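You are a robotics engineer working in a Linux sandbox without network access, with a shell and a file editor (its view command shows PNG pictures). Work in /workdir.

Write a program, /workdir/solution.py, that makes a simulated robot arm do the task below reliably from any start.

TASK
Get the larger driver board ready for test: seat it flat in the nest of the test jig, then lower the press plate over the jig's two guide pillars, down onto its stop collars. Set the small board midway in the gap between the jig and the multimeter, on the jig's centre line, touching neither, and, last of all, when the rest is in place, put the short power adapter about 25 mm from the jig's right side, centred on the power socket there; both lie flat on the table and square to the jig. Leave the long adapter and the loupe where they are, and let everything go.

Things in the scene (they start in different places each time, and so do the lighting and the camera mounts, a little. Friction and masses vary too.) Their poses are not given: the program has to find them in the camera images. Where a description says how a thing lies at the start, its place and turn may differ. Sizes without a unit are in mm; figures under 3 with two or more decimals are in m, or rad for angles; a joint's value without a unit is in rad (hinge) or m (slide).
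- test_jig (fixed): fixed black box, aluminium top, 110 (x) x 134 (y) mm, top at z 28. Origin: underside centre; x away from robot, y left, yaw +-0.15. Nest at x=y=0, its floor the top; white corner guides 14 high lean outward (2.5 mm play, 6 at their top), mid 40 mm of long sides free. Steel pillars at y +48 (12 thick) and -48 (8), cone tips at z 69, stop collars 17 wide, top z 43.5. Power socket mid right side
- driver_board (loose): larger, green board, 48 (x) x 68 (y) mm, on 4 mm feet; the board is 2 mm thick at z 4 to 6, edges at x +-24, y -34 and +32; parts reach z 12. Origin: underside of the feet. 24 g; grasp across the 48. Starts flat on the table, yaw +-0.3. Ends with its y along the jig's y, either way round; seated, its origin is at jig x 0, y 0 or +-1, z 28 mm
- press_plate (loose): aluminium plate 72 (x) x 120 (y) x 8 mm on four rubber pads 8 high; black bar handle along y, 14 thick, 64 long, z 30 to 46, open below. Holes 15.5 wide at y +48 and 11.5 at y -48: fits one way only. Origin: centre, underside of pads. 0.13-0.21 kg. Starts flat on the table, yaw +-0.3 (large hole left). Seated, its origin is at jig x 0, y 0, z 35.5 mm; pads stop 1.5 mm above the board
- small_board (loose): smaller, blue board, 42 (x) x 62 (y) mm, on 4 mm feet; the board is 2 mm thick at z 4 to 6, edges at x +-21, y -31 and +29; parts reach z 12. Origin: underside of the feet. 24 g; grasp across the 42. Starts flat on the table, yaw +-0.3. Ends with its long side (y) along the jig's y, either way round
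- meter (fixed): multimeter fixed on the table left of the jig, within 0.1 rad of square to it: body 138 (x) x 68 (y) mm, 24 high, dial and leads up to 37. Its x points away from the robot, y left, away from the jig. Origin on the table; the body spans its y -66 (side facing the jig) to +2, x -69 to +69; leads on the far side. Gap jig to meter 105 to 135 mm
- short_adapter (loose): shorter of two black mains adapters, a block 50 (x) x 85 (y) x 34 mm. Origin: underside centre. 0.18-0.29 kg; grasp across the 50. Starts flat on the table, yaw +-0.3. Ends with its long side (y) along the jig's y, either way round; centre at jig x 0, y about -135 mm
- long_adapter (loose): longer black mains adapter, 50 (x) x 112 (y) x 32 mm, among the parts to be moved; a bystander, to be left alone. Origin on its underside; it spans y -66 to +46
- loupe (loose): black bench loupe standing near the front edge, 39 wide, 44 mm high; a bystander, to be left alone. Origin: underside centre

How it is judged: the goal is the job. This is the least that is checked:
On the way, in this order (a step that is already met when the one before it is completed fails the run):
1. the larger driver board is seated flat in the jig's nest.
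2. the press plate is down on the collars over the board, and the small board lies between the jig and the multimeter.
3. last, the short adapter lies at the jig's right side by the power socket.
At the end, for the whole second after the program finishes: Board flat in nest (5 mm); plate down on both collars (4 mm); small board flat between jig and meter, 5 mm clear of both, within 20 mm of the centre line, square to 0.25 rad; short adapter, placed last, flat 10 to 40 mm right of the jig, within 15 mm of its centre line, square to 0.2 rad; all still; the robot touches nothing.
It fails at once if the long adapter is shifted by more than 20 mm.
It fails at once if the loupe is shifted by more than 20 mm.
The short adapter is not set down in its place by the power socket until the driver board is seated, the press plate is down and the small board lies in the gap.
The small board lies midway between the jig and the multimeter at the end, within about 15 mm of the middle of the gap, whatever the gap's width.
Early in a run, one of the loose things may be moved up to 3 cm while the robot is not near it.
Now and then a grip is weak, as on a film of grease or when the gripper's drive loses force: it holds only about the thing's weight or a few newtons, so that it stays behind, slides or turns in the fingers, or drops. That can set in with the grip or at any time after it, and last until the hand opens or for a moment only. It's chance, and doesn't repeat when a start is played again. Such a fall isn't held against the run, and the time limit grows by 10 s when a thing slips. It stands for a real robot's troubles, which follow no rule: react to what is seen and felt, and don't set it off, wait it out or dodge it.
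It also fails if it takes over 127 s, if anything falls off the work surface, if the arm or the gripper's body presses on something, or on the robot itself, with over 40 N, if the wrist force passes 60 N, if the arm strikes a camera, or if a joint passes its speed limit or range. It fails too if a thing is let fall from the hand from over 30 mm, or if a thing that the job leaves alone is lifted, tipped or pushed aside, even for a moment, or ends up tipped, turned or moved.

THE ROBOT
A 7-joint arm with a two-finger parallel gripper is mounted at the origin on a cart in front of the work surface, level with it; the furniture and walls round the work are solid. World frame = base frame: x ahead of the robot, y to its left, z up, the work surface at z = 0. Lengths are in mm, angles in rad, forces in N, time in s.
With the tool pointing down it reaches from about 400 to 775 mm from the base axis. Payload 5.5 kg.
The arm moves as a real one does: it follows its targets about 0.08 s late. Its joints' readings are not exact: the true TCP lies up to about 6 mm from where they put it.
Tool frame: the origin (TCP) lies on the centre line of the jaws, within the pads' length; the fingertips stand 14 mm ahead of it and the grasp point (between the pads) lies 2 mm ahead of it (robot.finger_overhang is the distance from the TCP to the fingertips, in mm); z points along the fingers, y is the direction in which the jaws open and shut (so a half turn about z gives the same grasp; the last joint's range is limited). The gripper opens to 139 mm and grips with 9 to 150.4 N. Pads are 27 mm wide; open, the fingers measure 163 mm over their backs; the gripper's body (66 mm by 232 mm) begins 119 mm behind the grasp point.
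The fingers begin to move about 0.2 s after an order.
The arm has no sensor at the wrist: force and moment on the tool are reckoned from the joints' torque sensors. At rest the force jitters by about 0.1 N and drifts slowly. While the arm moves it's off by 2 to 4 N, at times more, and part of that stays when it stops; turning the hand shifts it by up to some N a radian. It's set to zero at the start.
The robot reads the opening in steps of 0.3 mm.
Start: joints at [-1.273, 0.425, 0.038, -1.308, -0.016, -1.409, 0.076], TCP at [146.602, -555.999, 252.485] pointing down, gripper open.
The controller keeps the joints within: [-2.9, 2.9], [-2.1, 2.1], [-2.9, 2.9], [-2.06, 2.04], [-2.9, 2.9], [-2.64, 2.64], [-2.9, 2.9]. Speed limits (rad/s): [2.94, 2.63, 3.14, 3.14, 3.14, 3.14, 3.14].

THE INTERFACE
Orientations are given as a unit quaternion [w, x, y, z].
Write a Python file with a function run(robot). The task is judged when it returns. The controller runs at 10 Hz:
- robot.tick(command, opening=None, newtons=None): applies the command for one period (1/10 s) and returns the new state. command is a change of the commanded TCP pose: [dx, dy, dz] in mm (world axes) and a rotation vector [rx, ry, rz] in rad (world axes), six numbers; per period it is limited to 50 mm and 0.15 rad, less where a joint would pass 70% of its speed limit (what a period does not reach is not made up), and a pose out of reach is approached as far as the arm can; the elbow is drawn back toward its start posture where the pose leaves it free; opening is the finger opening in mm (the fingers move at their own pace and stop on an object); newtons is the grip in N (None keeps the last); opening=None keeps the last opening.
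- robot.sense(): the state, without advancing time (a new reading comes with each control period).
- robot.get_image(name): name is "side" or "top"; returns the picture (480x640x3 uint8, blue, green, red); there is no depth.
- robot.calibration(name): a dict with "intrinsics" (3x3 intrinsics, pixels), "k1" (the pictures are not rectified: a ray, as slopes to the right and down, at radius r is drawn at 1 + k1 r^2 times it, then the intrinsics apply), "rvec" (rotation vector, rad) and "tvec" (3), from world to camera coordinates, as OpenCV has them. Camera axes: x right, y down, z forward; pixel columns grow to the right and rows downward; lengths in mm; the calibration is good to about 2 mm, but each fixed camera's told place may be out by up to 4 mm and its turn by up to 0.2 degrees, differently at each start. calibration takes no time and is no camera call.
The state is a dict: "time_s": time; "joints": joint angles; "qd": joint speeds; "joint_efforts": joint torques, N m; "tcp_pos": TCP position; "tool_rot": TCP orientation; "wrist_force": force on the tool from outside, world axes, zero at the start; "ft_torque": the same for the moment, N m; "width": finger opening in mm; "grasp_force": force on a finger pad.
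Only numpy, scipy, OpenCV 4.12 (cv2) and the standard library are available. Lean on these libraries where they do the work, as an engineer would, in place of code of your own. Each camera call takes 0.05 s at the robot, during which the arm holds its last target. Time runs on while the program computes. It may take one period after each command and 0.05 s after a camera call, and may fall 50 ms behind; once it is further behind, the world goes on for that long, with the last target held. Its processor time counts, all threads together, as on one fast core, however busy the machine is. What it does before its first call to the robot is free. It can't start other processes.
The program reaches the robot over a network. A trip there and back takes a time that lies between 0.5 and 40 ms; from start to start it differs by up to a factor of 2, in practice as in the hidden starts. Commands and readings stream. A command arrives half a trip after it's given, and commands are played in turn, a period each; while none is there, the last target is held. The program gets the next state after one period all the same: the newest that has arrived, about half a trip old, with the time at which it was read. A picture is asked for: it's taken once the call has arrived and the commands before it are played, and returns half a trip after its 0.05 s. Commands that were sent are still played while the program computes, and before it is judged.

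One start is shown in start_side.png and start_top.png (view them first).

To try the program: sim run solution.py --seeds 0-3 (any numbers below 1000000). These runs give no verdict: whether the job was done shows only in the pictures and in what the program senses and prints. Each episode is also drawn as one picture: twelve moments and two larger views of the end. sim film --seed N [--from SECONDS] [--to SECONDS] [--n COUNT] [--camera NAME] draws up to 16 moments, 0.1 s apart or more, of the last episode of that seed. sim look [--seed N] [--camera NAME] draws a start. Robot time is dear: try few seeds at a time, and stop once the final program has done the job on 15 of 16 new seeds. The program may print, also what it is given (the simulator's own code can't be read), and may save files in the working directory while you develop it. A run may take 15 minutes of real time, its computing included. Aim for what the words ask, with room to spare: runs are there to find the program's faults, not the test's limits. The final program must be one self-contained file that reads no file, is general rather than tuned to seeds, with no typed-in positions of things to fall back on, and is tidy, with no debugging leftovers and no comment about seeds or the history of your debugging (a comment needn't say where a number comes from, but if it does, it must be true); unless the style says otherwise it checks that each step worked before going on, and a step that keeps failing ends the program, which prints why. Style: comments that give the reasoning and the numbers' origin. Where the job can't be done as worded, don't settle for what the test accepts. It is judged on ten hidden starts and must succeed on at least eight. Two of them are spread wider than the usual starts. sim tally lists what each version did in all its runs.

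View /workdir/start_side.png

View /workdir/start_top.png

```bash
cd /workdir; ls -la; sim --help; sim run --help; sim look --help; sim film --help; nproc; python3 --version
```

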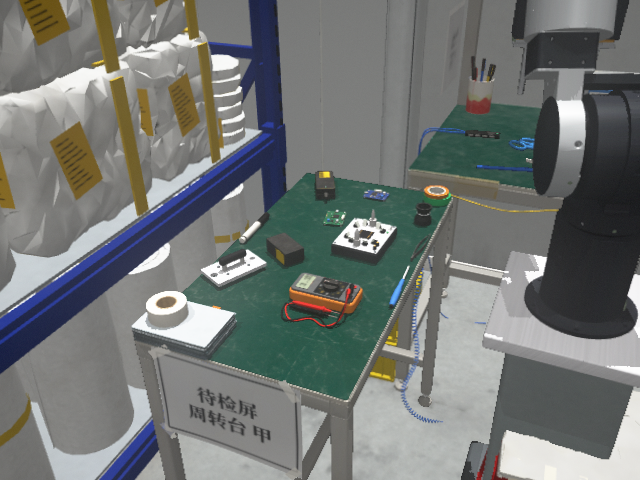

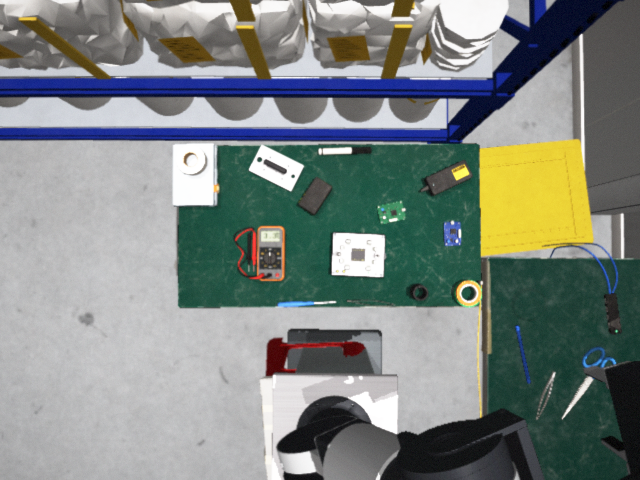

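```text
total 908
drwxr-xr-x  3 agent agent   4096 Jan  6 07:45 .
drwxr-xr-x 23 root  root    4096 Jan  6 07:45 ..
drwxr-xr-x  2 agent agent   4096 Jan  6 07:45 pics
-rw-r--r--  1 agent agent 434451 Jan  1  1970 start_side.png
-rw-r--r--  1 agent agent 476674 Jan  1  1970 start_top.png
usage: sim [-h] {run,look,film,tally} ...

positional arguments:
  {run,look,film,tally}

options:
  -h, --help            show this help message and exit
usage: sim run [-h] [--seeds SEEDS] [--film] program

positional arguments:
  program

options:
  -h, --help     show this help message and exit
  --seeds SEEDS
  --film
usage: sim look [-h] [--seed SEED] [--camera CAMERA]

options:
  -h, --help       show this help message and exit
  --seed SEED
  --camera CAMERA
usage: sim film [-h] [--seed SEED] [--from START] [--to STOP] [--n N]
                [--camera CAMERA]

options:
  -h, --help       show this help message and exit
  --seed SEED
  --from START
  --to STOP
  --n N
  --camera CAMERA
4
Python 3.13.15
```

```bash
cd /workdir; ls pics; for s in 0 1 2; do sim look --seed $s; done; ls pics; sim tally; python3 -c "import cv2, scipy, numpy; print(cv2.__version__, scipy.__version__, numpy.__version__)"; python3 -c "import matplotlib"; which gcc
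```

```bash
cd /workdir; python3 -c "
import cv2
a=cv2.imread('start_top.png')[130:320,160:500]
cv2.imwrite('/tmp/a.png',cv2.resize(a,None,fx=4.5,fy=4.5,interpolation=cv2.INTER_CUBIC))
a=cv2.imread('start_side.png')[160:370,130:470]
cv2.imwrite('/tmp/b.png',cv2.resize(a,None,fx=4.5,fy=4.5,interpolation=cv2.INTER_CUBIC))
"
```

View /tmp/a.png

View /tmp/b.png

```text
picture: /workdir/pics/look_1.png
picture: /workdir/pics/look_2.png
picture: /workdir/pics/look_3.png
look_1.png
look_2.png
look_3.png
no runs yet
4.12.0 1.16.1 2.3.5
Traceback (most recent call last):
  File "<string>", line 1, in <module>
    import matplotlib
ModuleNotFoundError: No module named 'matplotlib'
which: no gcc in (/usr/local/sbin:/usr/local/bin:/usr/sbin:/usr/bin:/sbin:/bin)
```

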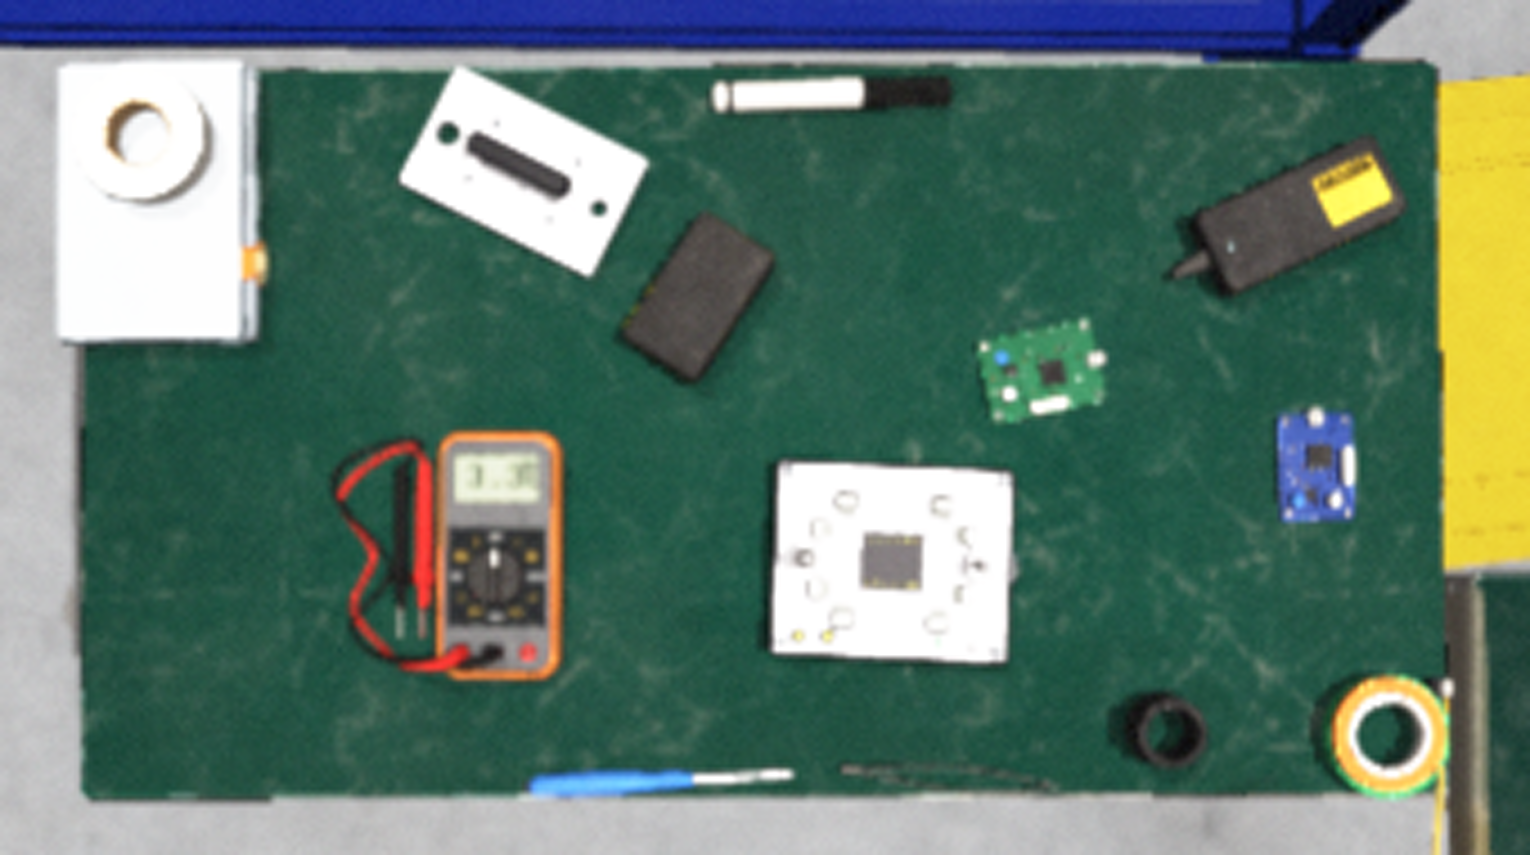

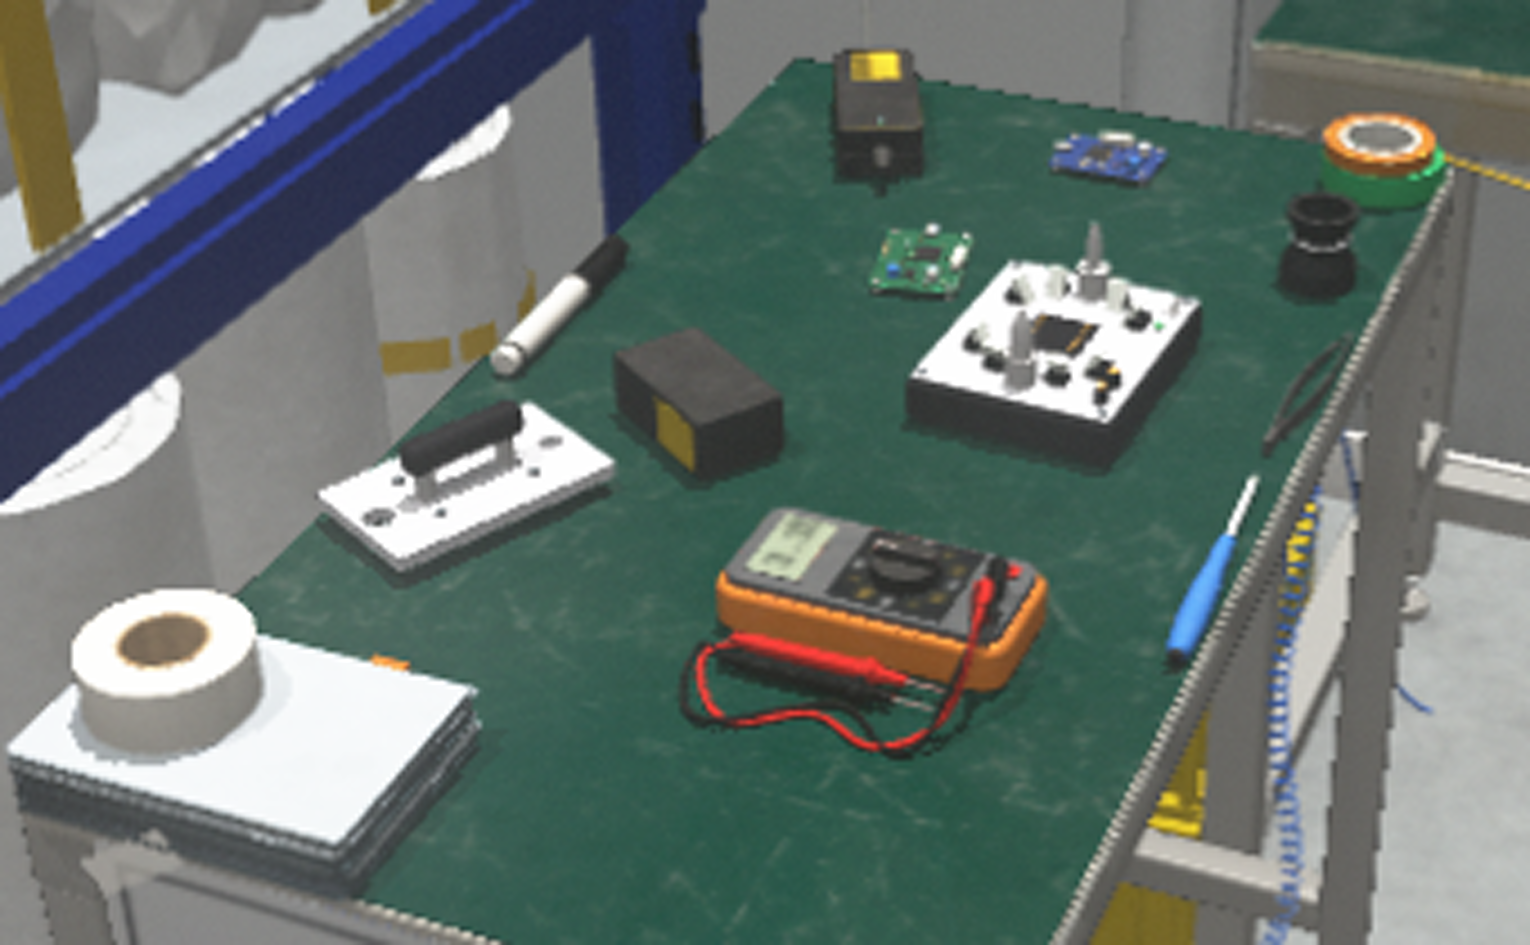

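View /workdir/pics/look_1.png

View /workdir/pics/look_2.png

View /workdir/pics/look_3.png

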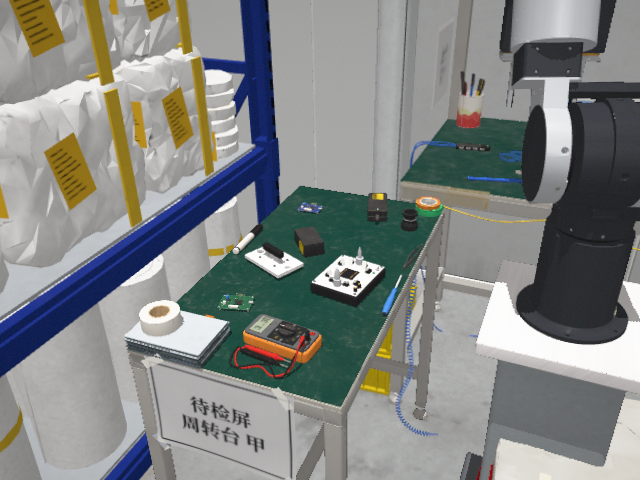

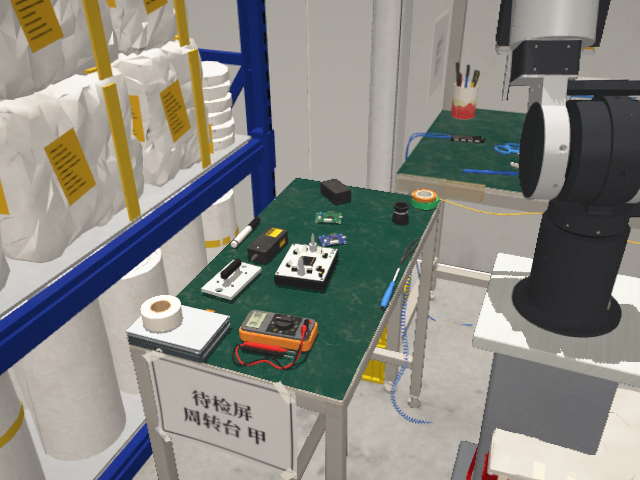

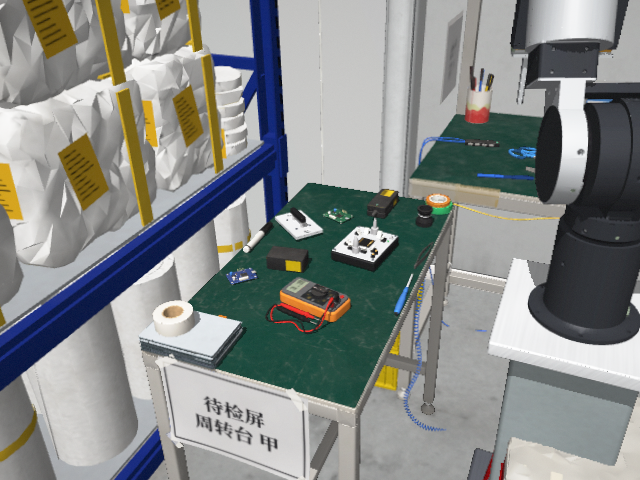

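```bash
cd /workdir; mkdir -p data dev; cat > dev/cap.py <<'E'
import numpy as np, pickle, os, glob
def run(robot):
    d={'cal':{n:robot.calibration(n) for n in('top','side')},'st':robot.sense()}
    d['top']=[robot.get_image('top') for _ in range(4)]
    d['side']=[robot.get_image('side') for _ in range(4)]
    print(d['cal'],d['st'],robot.finger_overhang,[a for a in dir(robot) if not a.startswith('_')], os.getcwd())
    k=int(abs(d['cal']['top']['tvec'][0])*1e6)%1000000
    pickle.dump(d,open('/workdir/data/cap_%06d.pkl'%k,'wb'));print('saved',k)
E
time sim run dev/cap.py --seeds 0-3; ls data pics
```

```text
seed 0: ran (1.72 s)
  peaks (forces smoothed over 0.04 s; joint_speed as a share of its limit): {'wrist_N': 0.04, 'joint_speed': 0.0}
  printed:
    {'top': {'intrinsics': array([[524.27044575,   0.        , 326.80269767],
           [  0.        , 524.27044575, 234.12926336],
           [  0.        ,   0.        ,   1.        ]]), 'k1': -0.03056674819695443, 'rvec': array([ 2.19580838, -2.18669251,  0.06838178]), 'tvec': array([  39.20538879,  536.88545317, 1318.08155767])}, 'side': {'intrinsics': array([[601.04586423,   0.        , 321.73860248],
           [  0.        , 601.04586423, 246.38392393],
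           [  0.        ,   0.        ,   1.        ]]), 'k1': 0.06555774795948241, 'rvec': array([ 0.49679419, -2.50159978,  1.44297878]), 'tvec': array([ 481.39482503,  121.29727696, 1183.03439791])}} {'time_s': 0.0, 'joints': array([-1.27340423,  0.42539442,  0.03767755, -1.30832854, -0.01553703,
           -1.40881147,  0.07640819]), 'qd': array([-0.0024797 , -0.00113397, -0.00214143, -0.00031885,  0.00113003,
            0.00395188,  0.00019342]), 'joint_efforts': array([-3.47507699e-02, -6.18885091e+01, -3.06084451e+00,  2.85789336e+01,
           -1.81490581e+00, -5.64676359e-02,  2.98745658e-02]), 'tcp_pos': array([ 146.69027933, -555.91230583,  252.11944816]), 'tool_rot': array([-2.68925594e-04,  7.92141192e-01, -6.10337786e-01, -2.15405018e-04]), 'wrist_force': array([0., 0., 0.]), 'ft_torque': array([-0.00284897, -0.00184282, -0.00428531]), 'grasp_force': 0.0, 'width': 138.6} 14.0 ['IKError', 'calibration', 'finger_overhang', 'get_image', 'sense', 'tick'] /workdir
    saved 205388
seed 1: ran (1.72 s)
  peaks (forces smoothed over 0.04 s; joint_speed as a share of its limit): {'wrist_N': 0.04, 'joint_speed': 0.0}
  printed:
    {'top': {'intrinsics': array([[524.27044575,   0.        , 326.80269767],
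           [  0.        , 524.27044575, 234.12926336],
           [  0.        ,   0.        ,   1.        ]]), 'k1': -0.03056674819695443, 'rvec': array([ 2.18550674, -2.22800041,  0.04816596]), 'tvec': array([  31.12861769,  505.53246368, 1328.15067585])}, 'side': {'intrinsics': array([[601.04586423,   0.        , 321.73860248],
           [  0.        , 601.04586423, 246.38392393],
           [  0.        ,   0.        ,   1.        ]]), 'k1': 0.06555774795948241, 'rvec': array([ 0.48580545, -2.53192408,  1.42857494]), 'tvec': array([ 479.0424982 ,  116.35080812, 1203.85829888])}} {'time_s': 0.0, 'joints': array([-1.27339909,  0.42539912,  0.03767039, -1.30833365, -0.01553558,
           -1.40879789,  0.07639803]), 'qd': array([-0.00212534, -0.00023401,  0.00248195,  0.00177756,  0.00143422,
            0.00211245,  0.00088769]), 'joint_efforts': array([-3.03811755e-02, -6.18559952e+01, -3.04521388e+00,  2.86176378e+01,
           -1.78594281e+00, -4.39800081e-02,  2.93654850e-02]), 'tcp_pos': array([ 146.69073694, -555.91457855,  252.11508608]), 'tool_rot': array([-2.67365020e-04,  7.92143818e-01, -6.10334379e-01, -2.14238692e-04]), 'wrist_force': array([0., 0., 0.]), 'ft_torque': array([ 0.00422879, -0.00967527,  0.00286253]), 'grasp_force': 0.0, 'width': 138.6} 14.0 ['IKError', 'calibration', 'finger_overhang', 'get_image', 'sense', 'tick'] /workdir
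    saved 128617
seed 2: ran (1.72 s)
  peaks (forces smoothed over 0.04 s; joint_speed as a share of its limit): {'wrist_N': 0.04, 'joint_speed': 0.0}
  printed:
    {'top': {'intrinsics': array([[524.27044575,   0.        , 326.80269767],
           [  0.        , 524.27044575, 234.12926336],
           [  0.        ,   0.        ,   1.        ]]), 'k1': -0.03056674819695443, 'rvec': array([ 2.1584783 , -2.22250976,  0.05934319]), 'tvec': array([  43.75900398,  519.29933733, 1344.24406823])}, 'side': {'intrinsics': array([[601.04586423,   0.        , 321.73860248],
           [  0.        , 601.04586423, 246.38392393],
           [  0.        ,   0.        ,   1.        ]]), 'k1': 0.06555774795948241, 'rvec': array([ 0.49871079, -2.50806135,  1.41813376]), 'tvec': array([ 511.55332072,  120.51050982, 1181.3897969 ])}} {'time_s': 0.0, 'joints': array([-1.27339218,  0.4253993 ,  0.03767369, -1.30832901, -0.01554117,
           -1.40879377,  0.07640146]), 'qd': array([ 0.00145424,  0.00073286,  0.00131776, -0.00208552,  0.00113507,
            0.00087596,  0.00013861]), 'joint_efforts': array([-3.53373337e-02, -6.18858393e+01, -3.09380852e+00,  2.85785790e+01,
           -1.80599827e+00, -5.42609616e-02, -5.29439225e-03]), 'tcp_pos': array([ 146.69549474, -555.91806711,  252.11689548]), 'tool_rot': array([-2.63260771e-04,  7.92146056e-01, -6.10331476e-01, -2.11771614e-04]), 'wrist_force': array([0., 0., 0.]), 'ft_torque': array([ 0.001065  ,  0.0055562 , -0.00302611]), 'grasp_force': 0.0, 'width': 138.6} 14.0 ['IKError', 'calibration', 'finger_overhang', 'get_image', 'sense', 'tick'] /workdir
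    saved 759003
seed 3: ran (1.72 s)
  peaks (forces smoothed over 0.04 s; joint_speed as a share of its limit): {'wrist_N': 0.04, 'joint_speed': 0.0}
  printed:
    {'top': {'intrinsics': array([[524.27044575,   0.        , 326.80269767],
           [  0.        , 524.27044575, 234.12926336],
           [  0.        ,   0.        ,   1.        ]]), 'k1': -0.03056674819695443, 'rvec': array([ 2.18329637, -2.21117436,  0.04402565]), 'tvec': array([  36.24979547,  517.09196326, 1345.74211684])}, 'side': {'intrinsics': array([[601.04586423,   0.        , 321.73860248],
           [  0.        , 601.04586423, 246.38392393],
           [  0.        ,   0.        ,   1.        ]]), 'k1': 0.06555774795948241, 'rvec': array([ 0.58276537, -2.51138407,  1.42705791]), 'tvec': array([ 491.75498159,  137.00986849, 1181.4336433 ])}} {'time_s': 0.0, 'joints': array([-1.27339716,  0.42539837,  0.03766856, -1.3083296 , -0.01552867,
           -1.40880059,  0.07640308]), 'qd': array([ 1.89301346e-04,  1.21113425e-03, -6.12713368e-04, -1.52129563e-03,
           -3.89765876e-05, -1.20145966e-03, -1.77413187e-04]), 'joint_efforts': array([-2.32721777e-03, -6.18719547e+01, -3.07683335e+00,  2.85488855e+01,
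           -1.80684358e+00, -3.53890596e-02,  3.61512817e-02]), 'tcp_pos': array([ 146.69381927, -555.91420762,  252.11672902]), 'tool_rot': array([-2.69321075e-04,  7.92142001e-01, -6.10336737e-01, -2.11724112e-04]), 'wrist_force': array([0., 0., 0.]), 'ft_torque': array([-0.00281444, -0.00391258, -0.00598302]), 'grasp_force': 0.0, 'width': 138.6} 14.0 ['IKError', 'calibration', 'finger_overhang', 'get_image', 'sense', 'tick'] /workdir
    saved 249795
4 run
data:
cap_128617.pkl
cap_205388.pkl
cap_249795.pkl
cap_759003.pkl

pics:
look_1.png
look_2.png
look_3.png

real	0m7.967s
user	0m0.020s
sys	0m0.015s
```

```bash
cd /workdir; sim run dev/cap.py --seeds 4-15 | grep -E "saved|seed" | paste - - ; cat > dev/v0.py <<'E'
import pickle,glob,cv2,numpy as np,os
def proj(c,P):
    R=cv2.Rodrigues(c['rvec'])[0]; p=P@R.T+c['tvec']; s=p[...,:2]/p[...,2:]
    s=s*(1+c['k1']*(s**2).sum(-1,keepdims=True)); K=c['intrinsics']
    return s*[K[0,0],K[1,1]]+K[:2,2]
def ortho(c,img,z,x0=330,x1=830,y0=-420,y1=480,res=1.):
    xs=np.arange(x1,x0,-res);ys=np.arange(y1,y0,-res)
    X,Y=np.meshgrid(xs,ys,indexing='ij'); uv=proj(c,np.stack([X,Y,X*0+z],-1)).astype(np.float32)
    return cv2.remap(img,uv[...,0],uv[...,1],cv2.INTER_CUBIC)
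if __name__=='__main__':
  fs=sorted(glob.glob('data/cap_*.pkl'),key=os.path.getmtime); o=[]
  for i,f in enumerate(fs):
    os.system(f'cp {f} data/s{i}.pkl')
    d=pickle.load(open(f,'rb'))
    for n in('top','side'):
        c=d['cal'][n];R=cv2.Rodrigues(c['rvec'])[0];print(n,(-R.T@c['tvec']).round(),end=' ')
    print(np.std(np.array(d['top'],float),0,ddof=1)[150:300,200:450].mean())
    o.append(ortho(d['cal']['top'],np.mean(d['top'],0).astype(np.uint8),0))
  for k in range(2):
    cv2.imwrite(f'/tmp/o{k}.png',np.vstack([np.hstack(o[k*8+i:k*8+i+2]) for i in range(0,8,2)]))
E
python3 dev/v0.py; rm data/cap_*
```

View /tmp/o0.png

View /tmp/o1.png

```text
seed 4: ran (1.73 s)	    saved 825263
seed 5: ran (1.72 s)	    saved 532342
seed 6: ran (1.72 s)	    saved 357006
seed 7: ran (1.72 s)	    saved 703556
seed 8: ran (1.72 s)	    saved 9494
seed 9: ran (1.73 s)	    saved 233215
seed 10: ran (1.73 s)	    saved 361408
seed 11: ran (1.72 s)	    saved 566643
seed 12: ran (1.73 s)	    saved 268989
seed 13: ran (1.73 s)	    saved 421749
seed 14: ran (1.72 s)	    saved 384705
seed 15: ran (1.72 s)	    saved 615533
top [ 456.   43. 1348.] side [  58. 1073.  701.] 1.7434460439533417
top [ 442.   25. 1372.] side [  80. 1072.  719.] 1.8147323302680116
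top [ 458.   32. 1345.] side [  76. 1078.  724.] 1.7813601368808927
top [ 458.   25. 1367.] side [  58. 1068.  715.] 1.7351345484392096
top [ 460.   30. 1343.] side [  65. 1080.  725.] 1.7759441327539283
top [ 433.   31. 1372.] side [  88. 1068.  709.] 1.7323780531748152
top [ 442.   12. 1372.] side [  62. 1066.  724.] 1.7294439020154009
top [ 460.   42. 1342.] side [  61. 1053.  694.] 1.7910457514391371
top [ 446.   28. 1375.] side [  73. 1091.  700.] 1.7255414144113495
top [ 435.   29. 1342.] side [  63. 1070.  704.] 1.8171150874238704
top [ 432.   38. 1362.] side [  87. 1082.  717.] 1.7569818704873916
top [ 430.   25. 1368.] side [  78. 1052.  709.] 1.756348735387903
top [ 439.   23. 1375.] side [  82. 1060.  719.] 1.7228476003688347
top [ 433.   25. 1342.] side [  92. 1087.  705.] 1.8183558387755763
top [ 457.   16. 1350.] side [  86. 1055.  704.] 1.6781659793541643
top [ 436.   16. 1341.] side [  91. 1055.  718.] 1.6282159661041142
```

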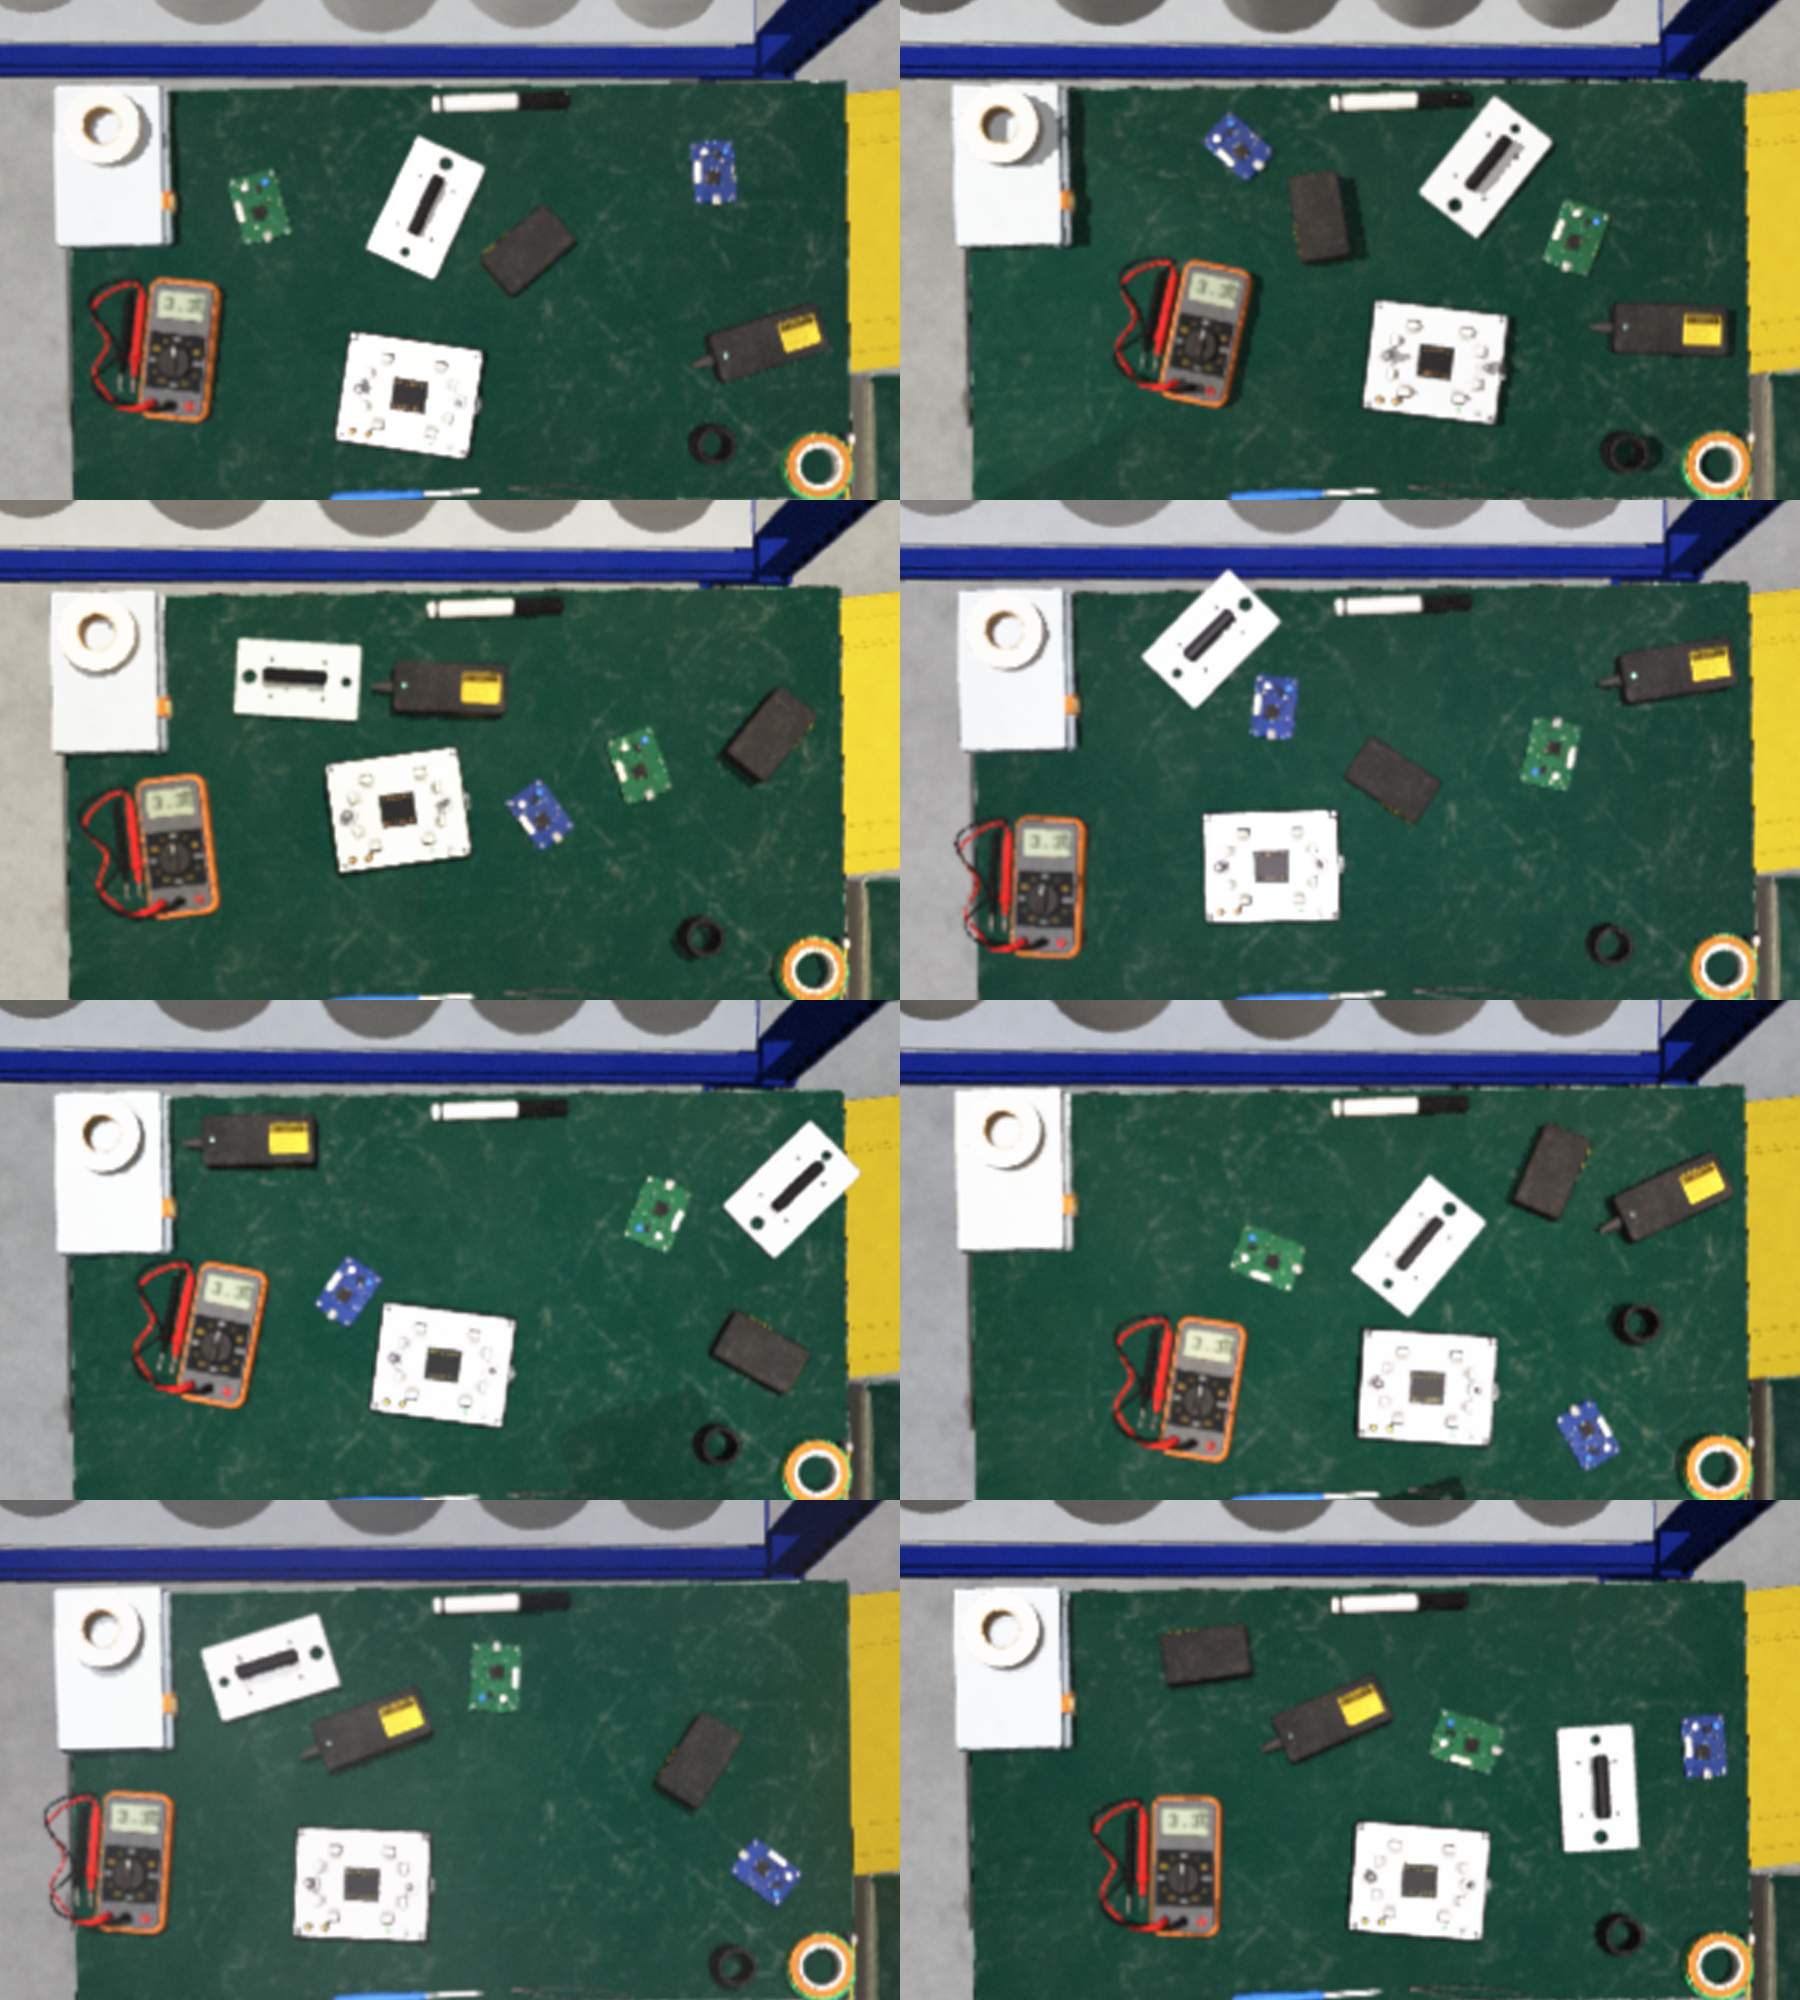

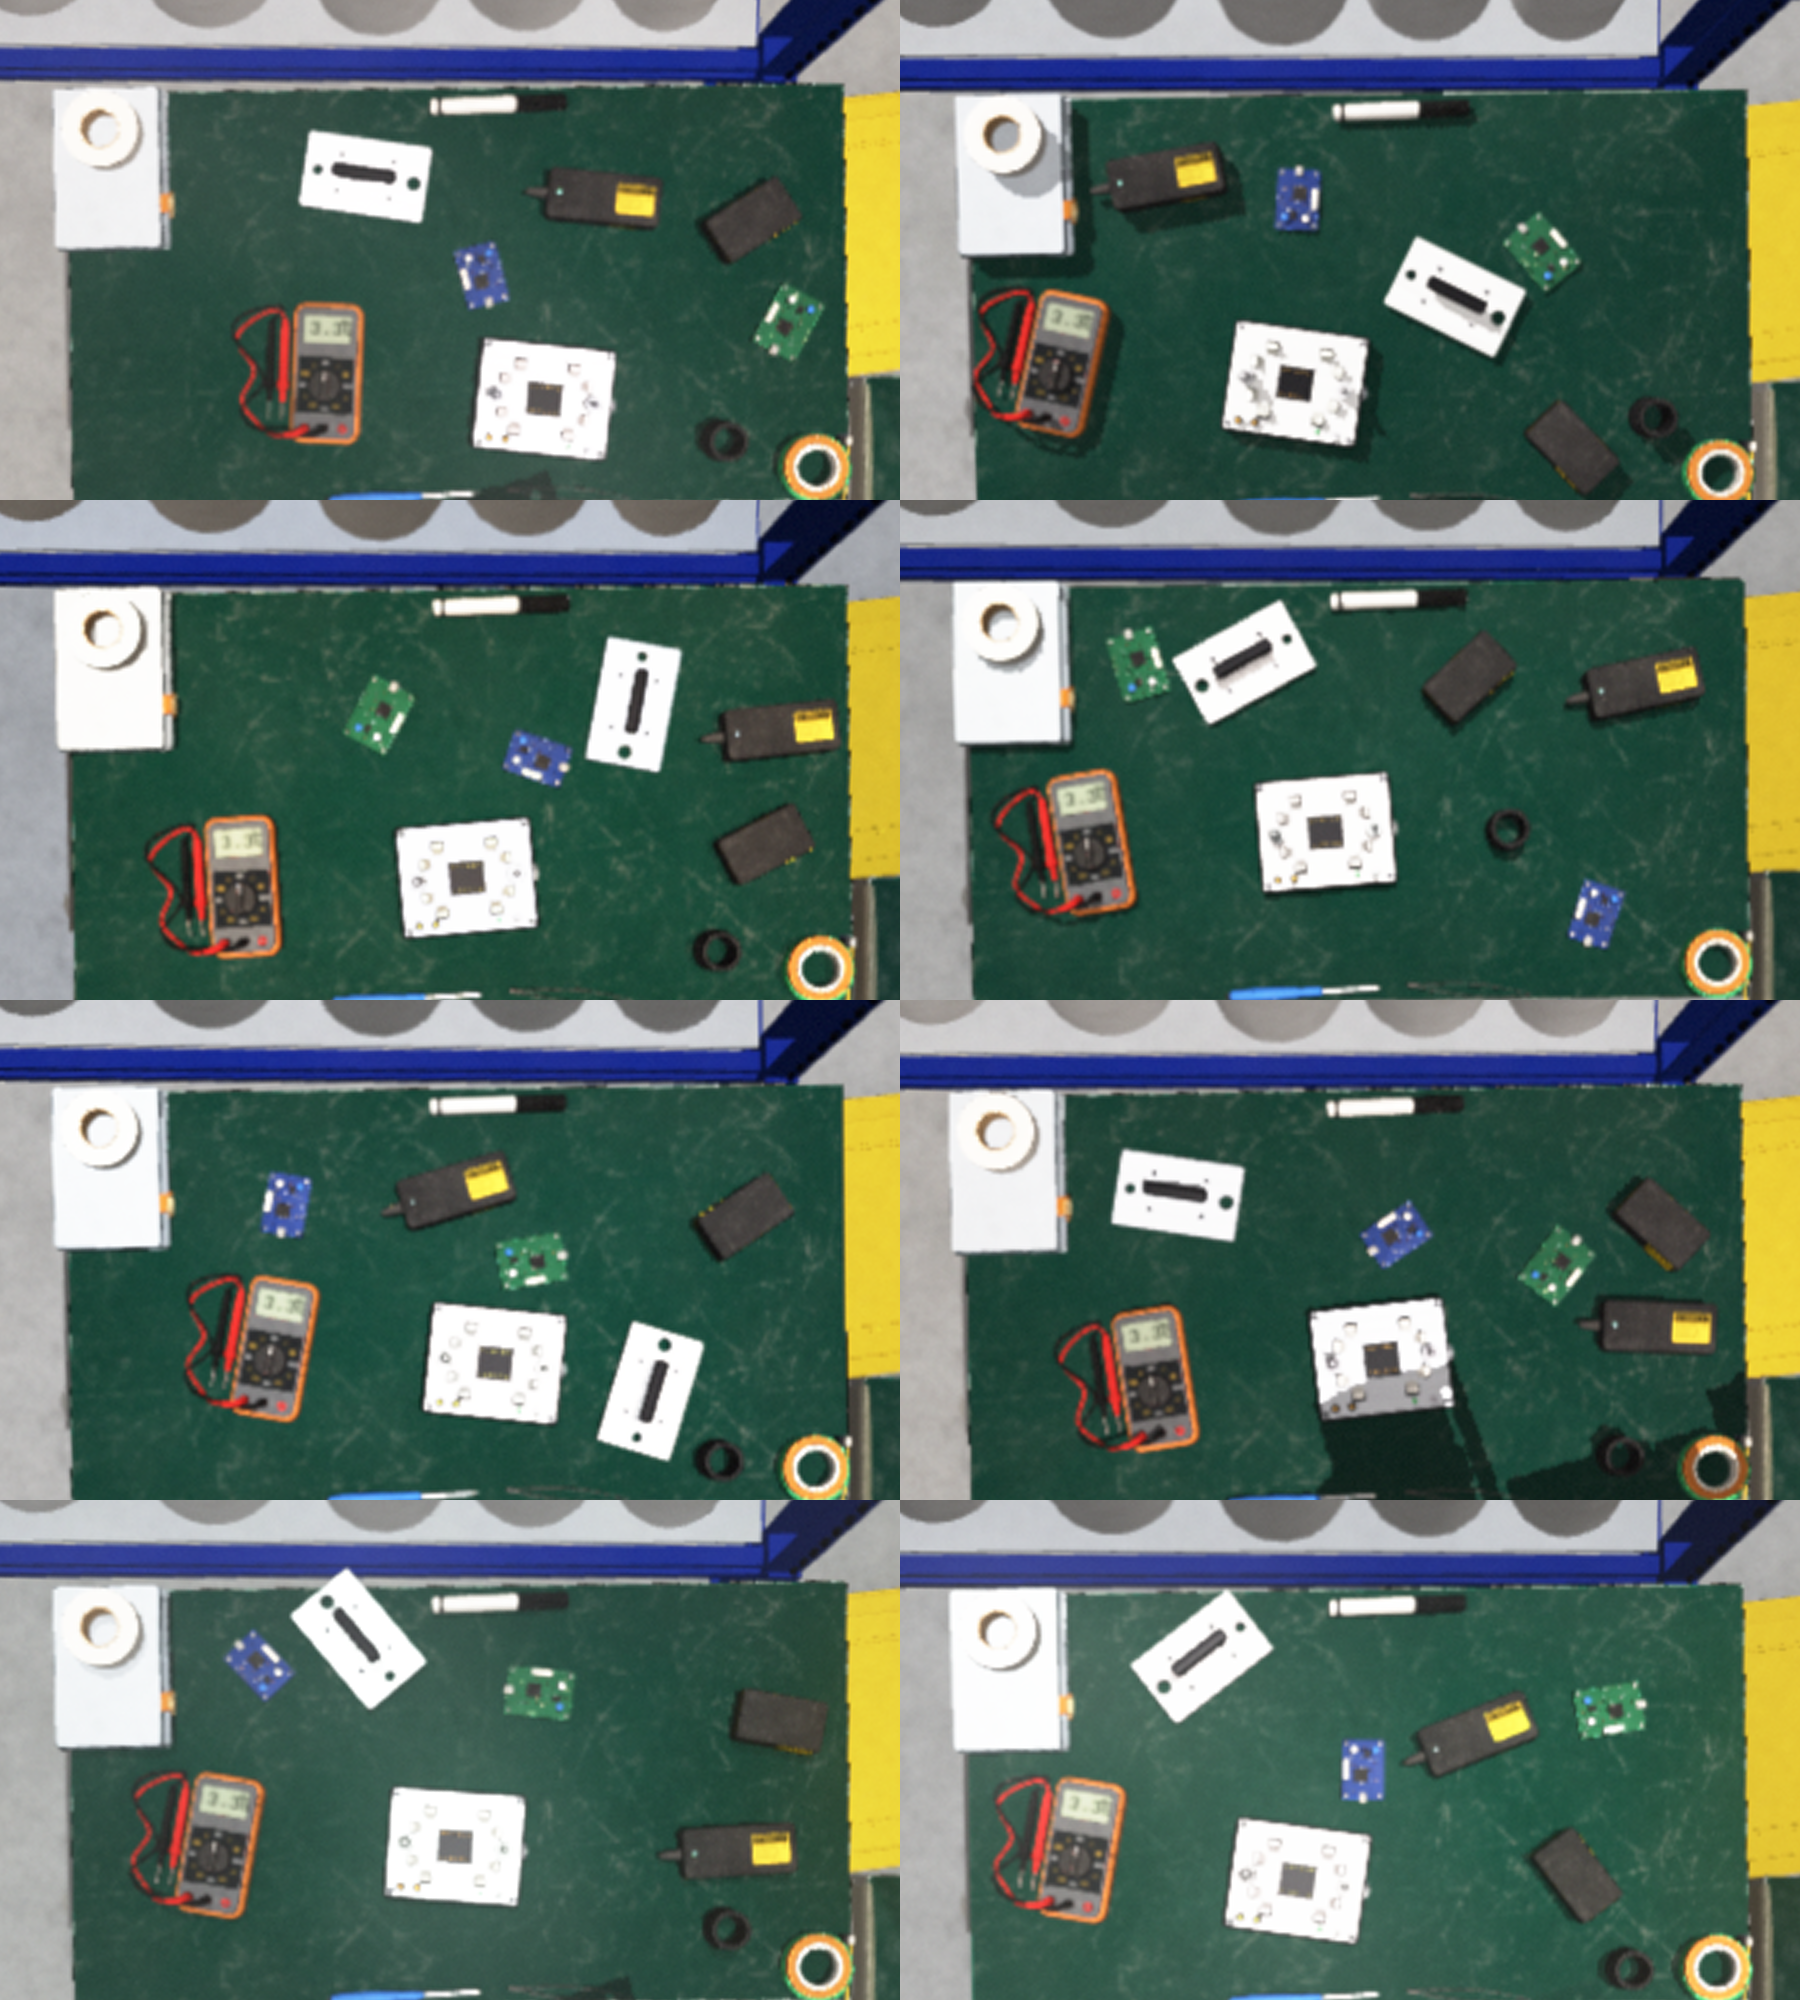

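```bash
cd /workdir; sim film --seed 11 --n 2; sim look --seed 11 --camera top; sim look --seed 11 --camera foo; ls pics; python3 -c "
import cv2,pickle,numpy as np
d=pickle.load(open('data/s11.pkl','rb'))
a=np.mean(d['top'],0).astype(np.uint8)[140:310,220:480]
b=np.mean(d['side'],0).astype(np.uint8)[170:340,190:450]
cv2.imwrite('/tmp/a.png',np.vstack([cv2.resize(x,None,fx=6,fy=6,interpolation=cv2.INTER_NEAREST) for x in (a,b)]))
"
```

View /tmp/a.png

```text
picture: /workdir/pics/part_0_11.png
picture: /workdir/pics/look_4.png
look_1.png
look_2.png
look_3.png
look_4.png
part_0_11.png
refused: cameras: side, top
```

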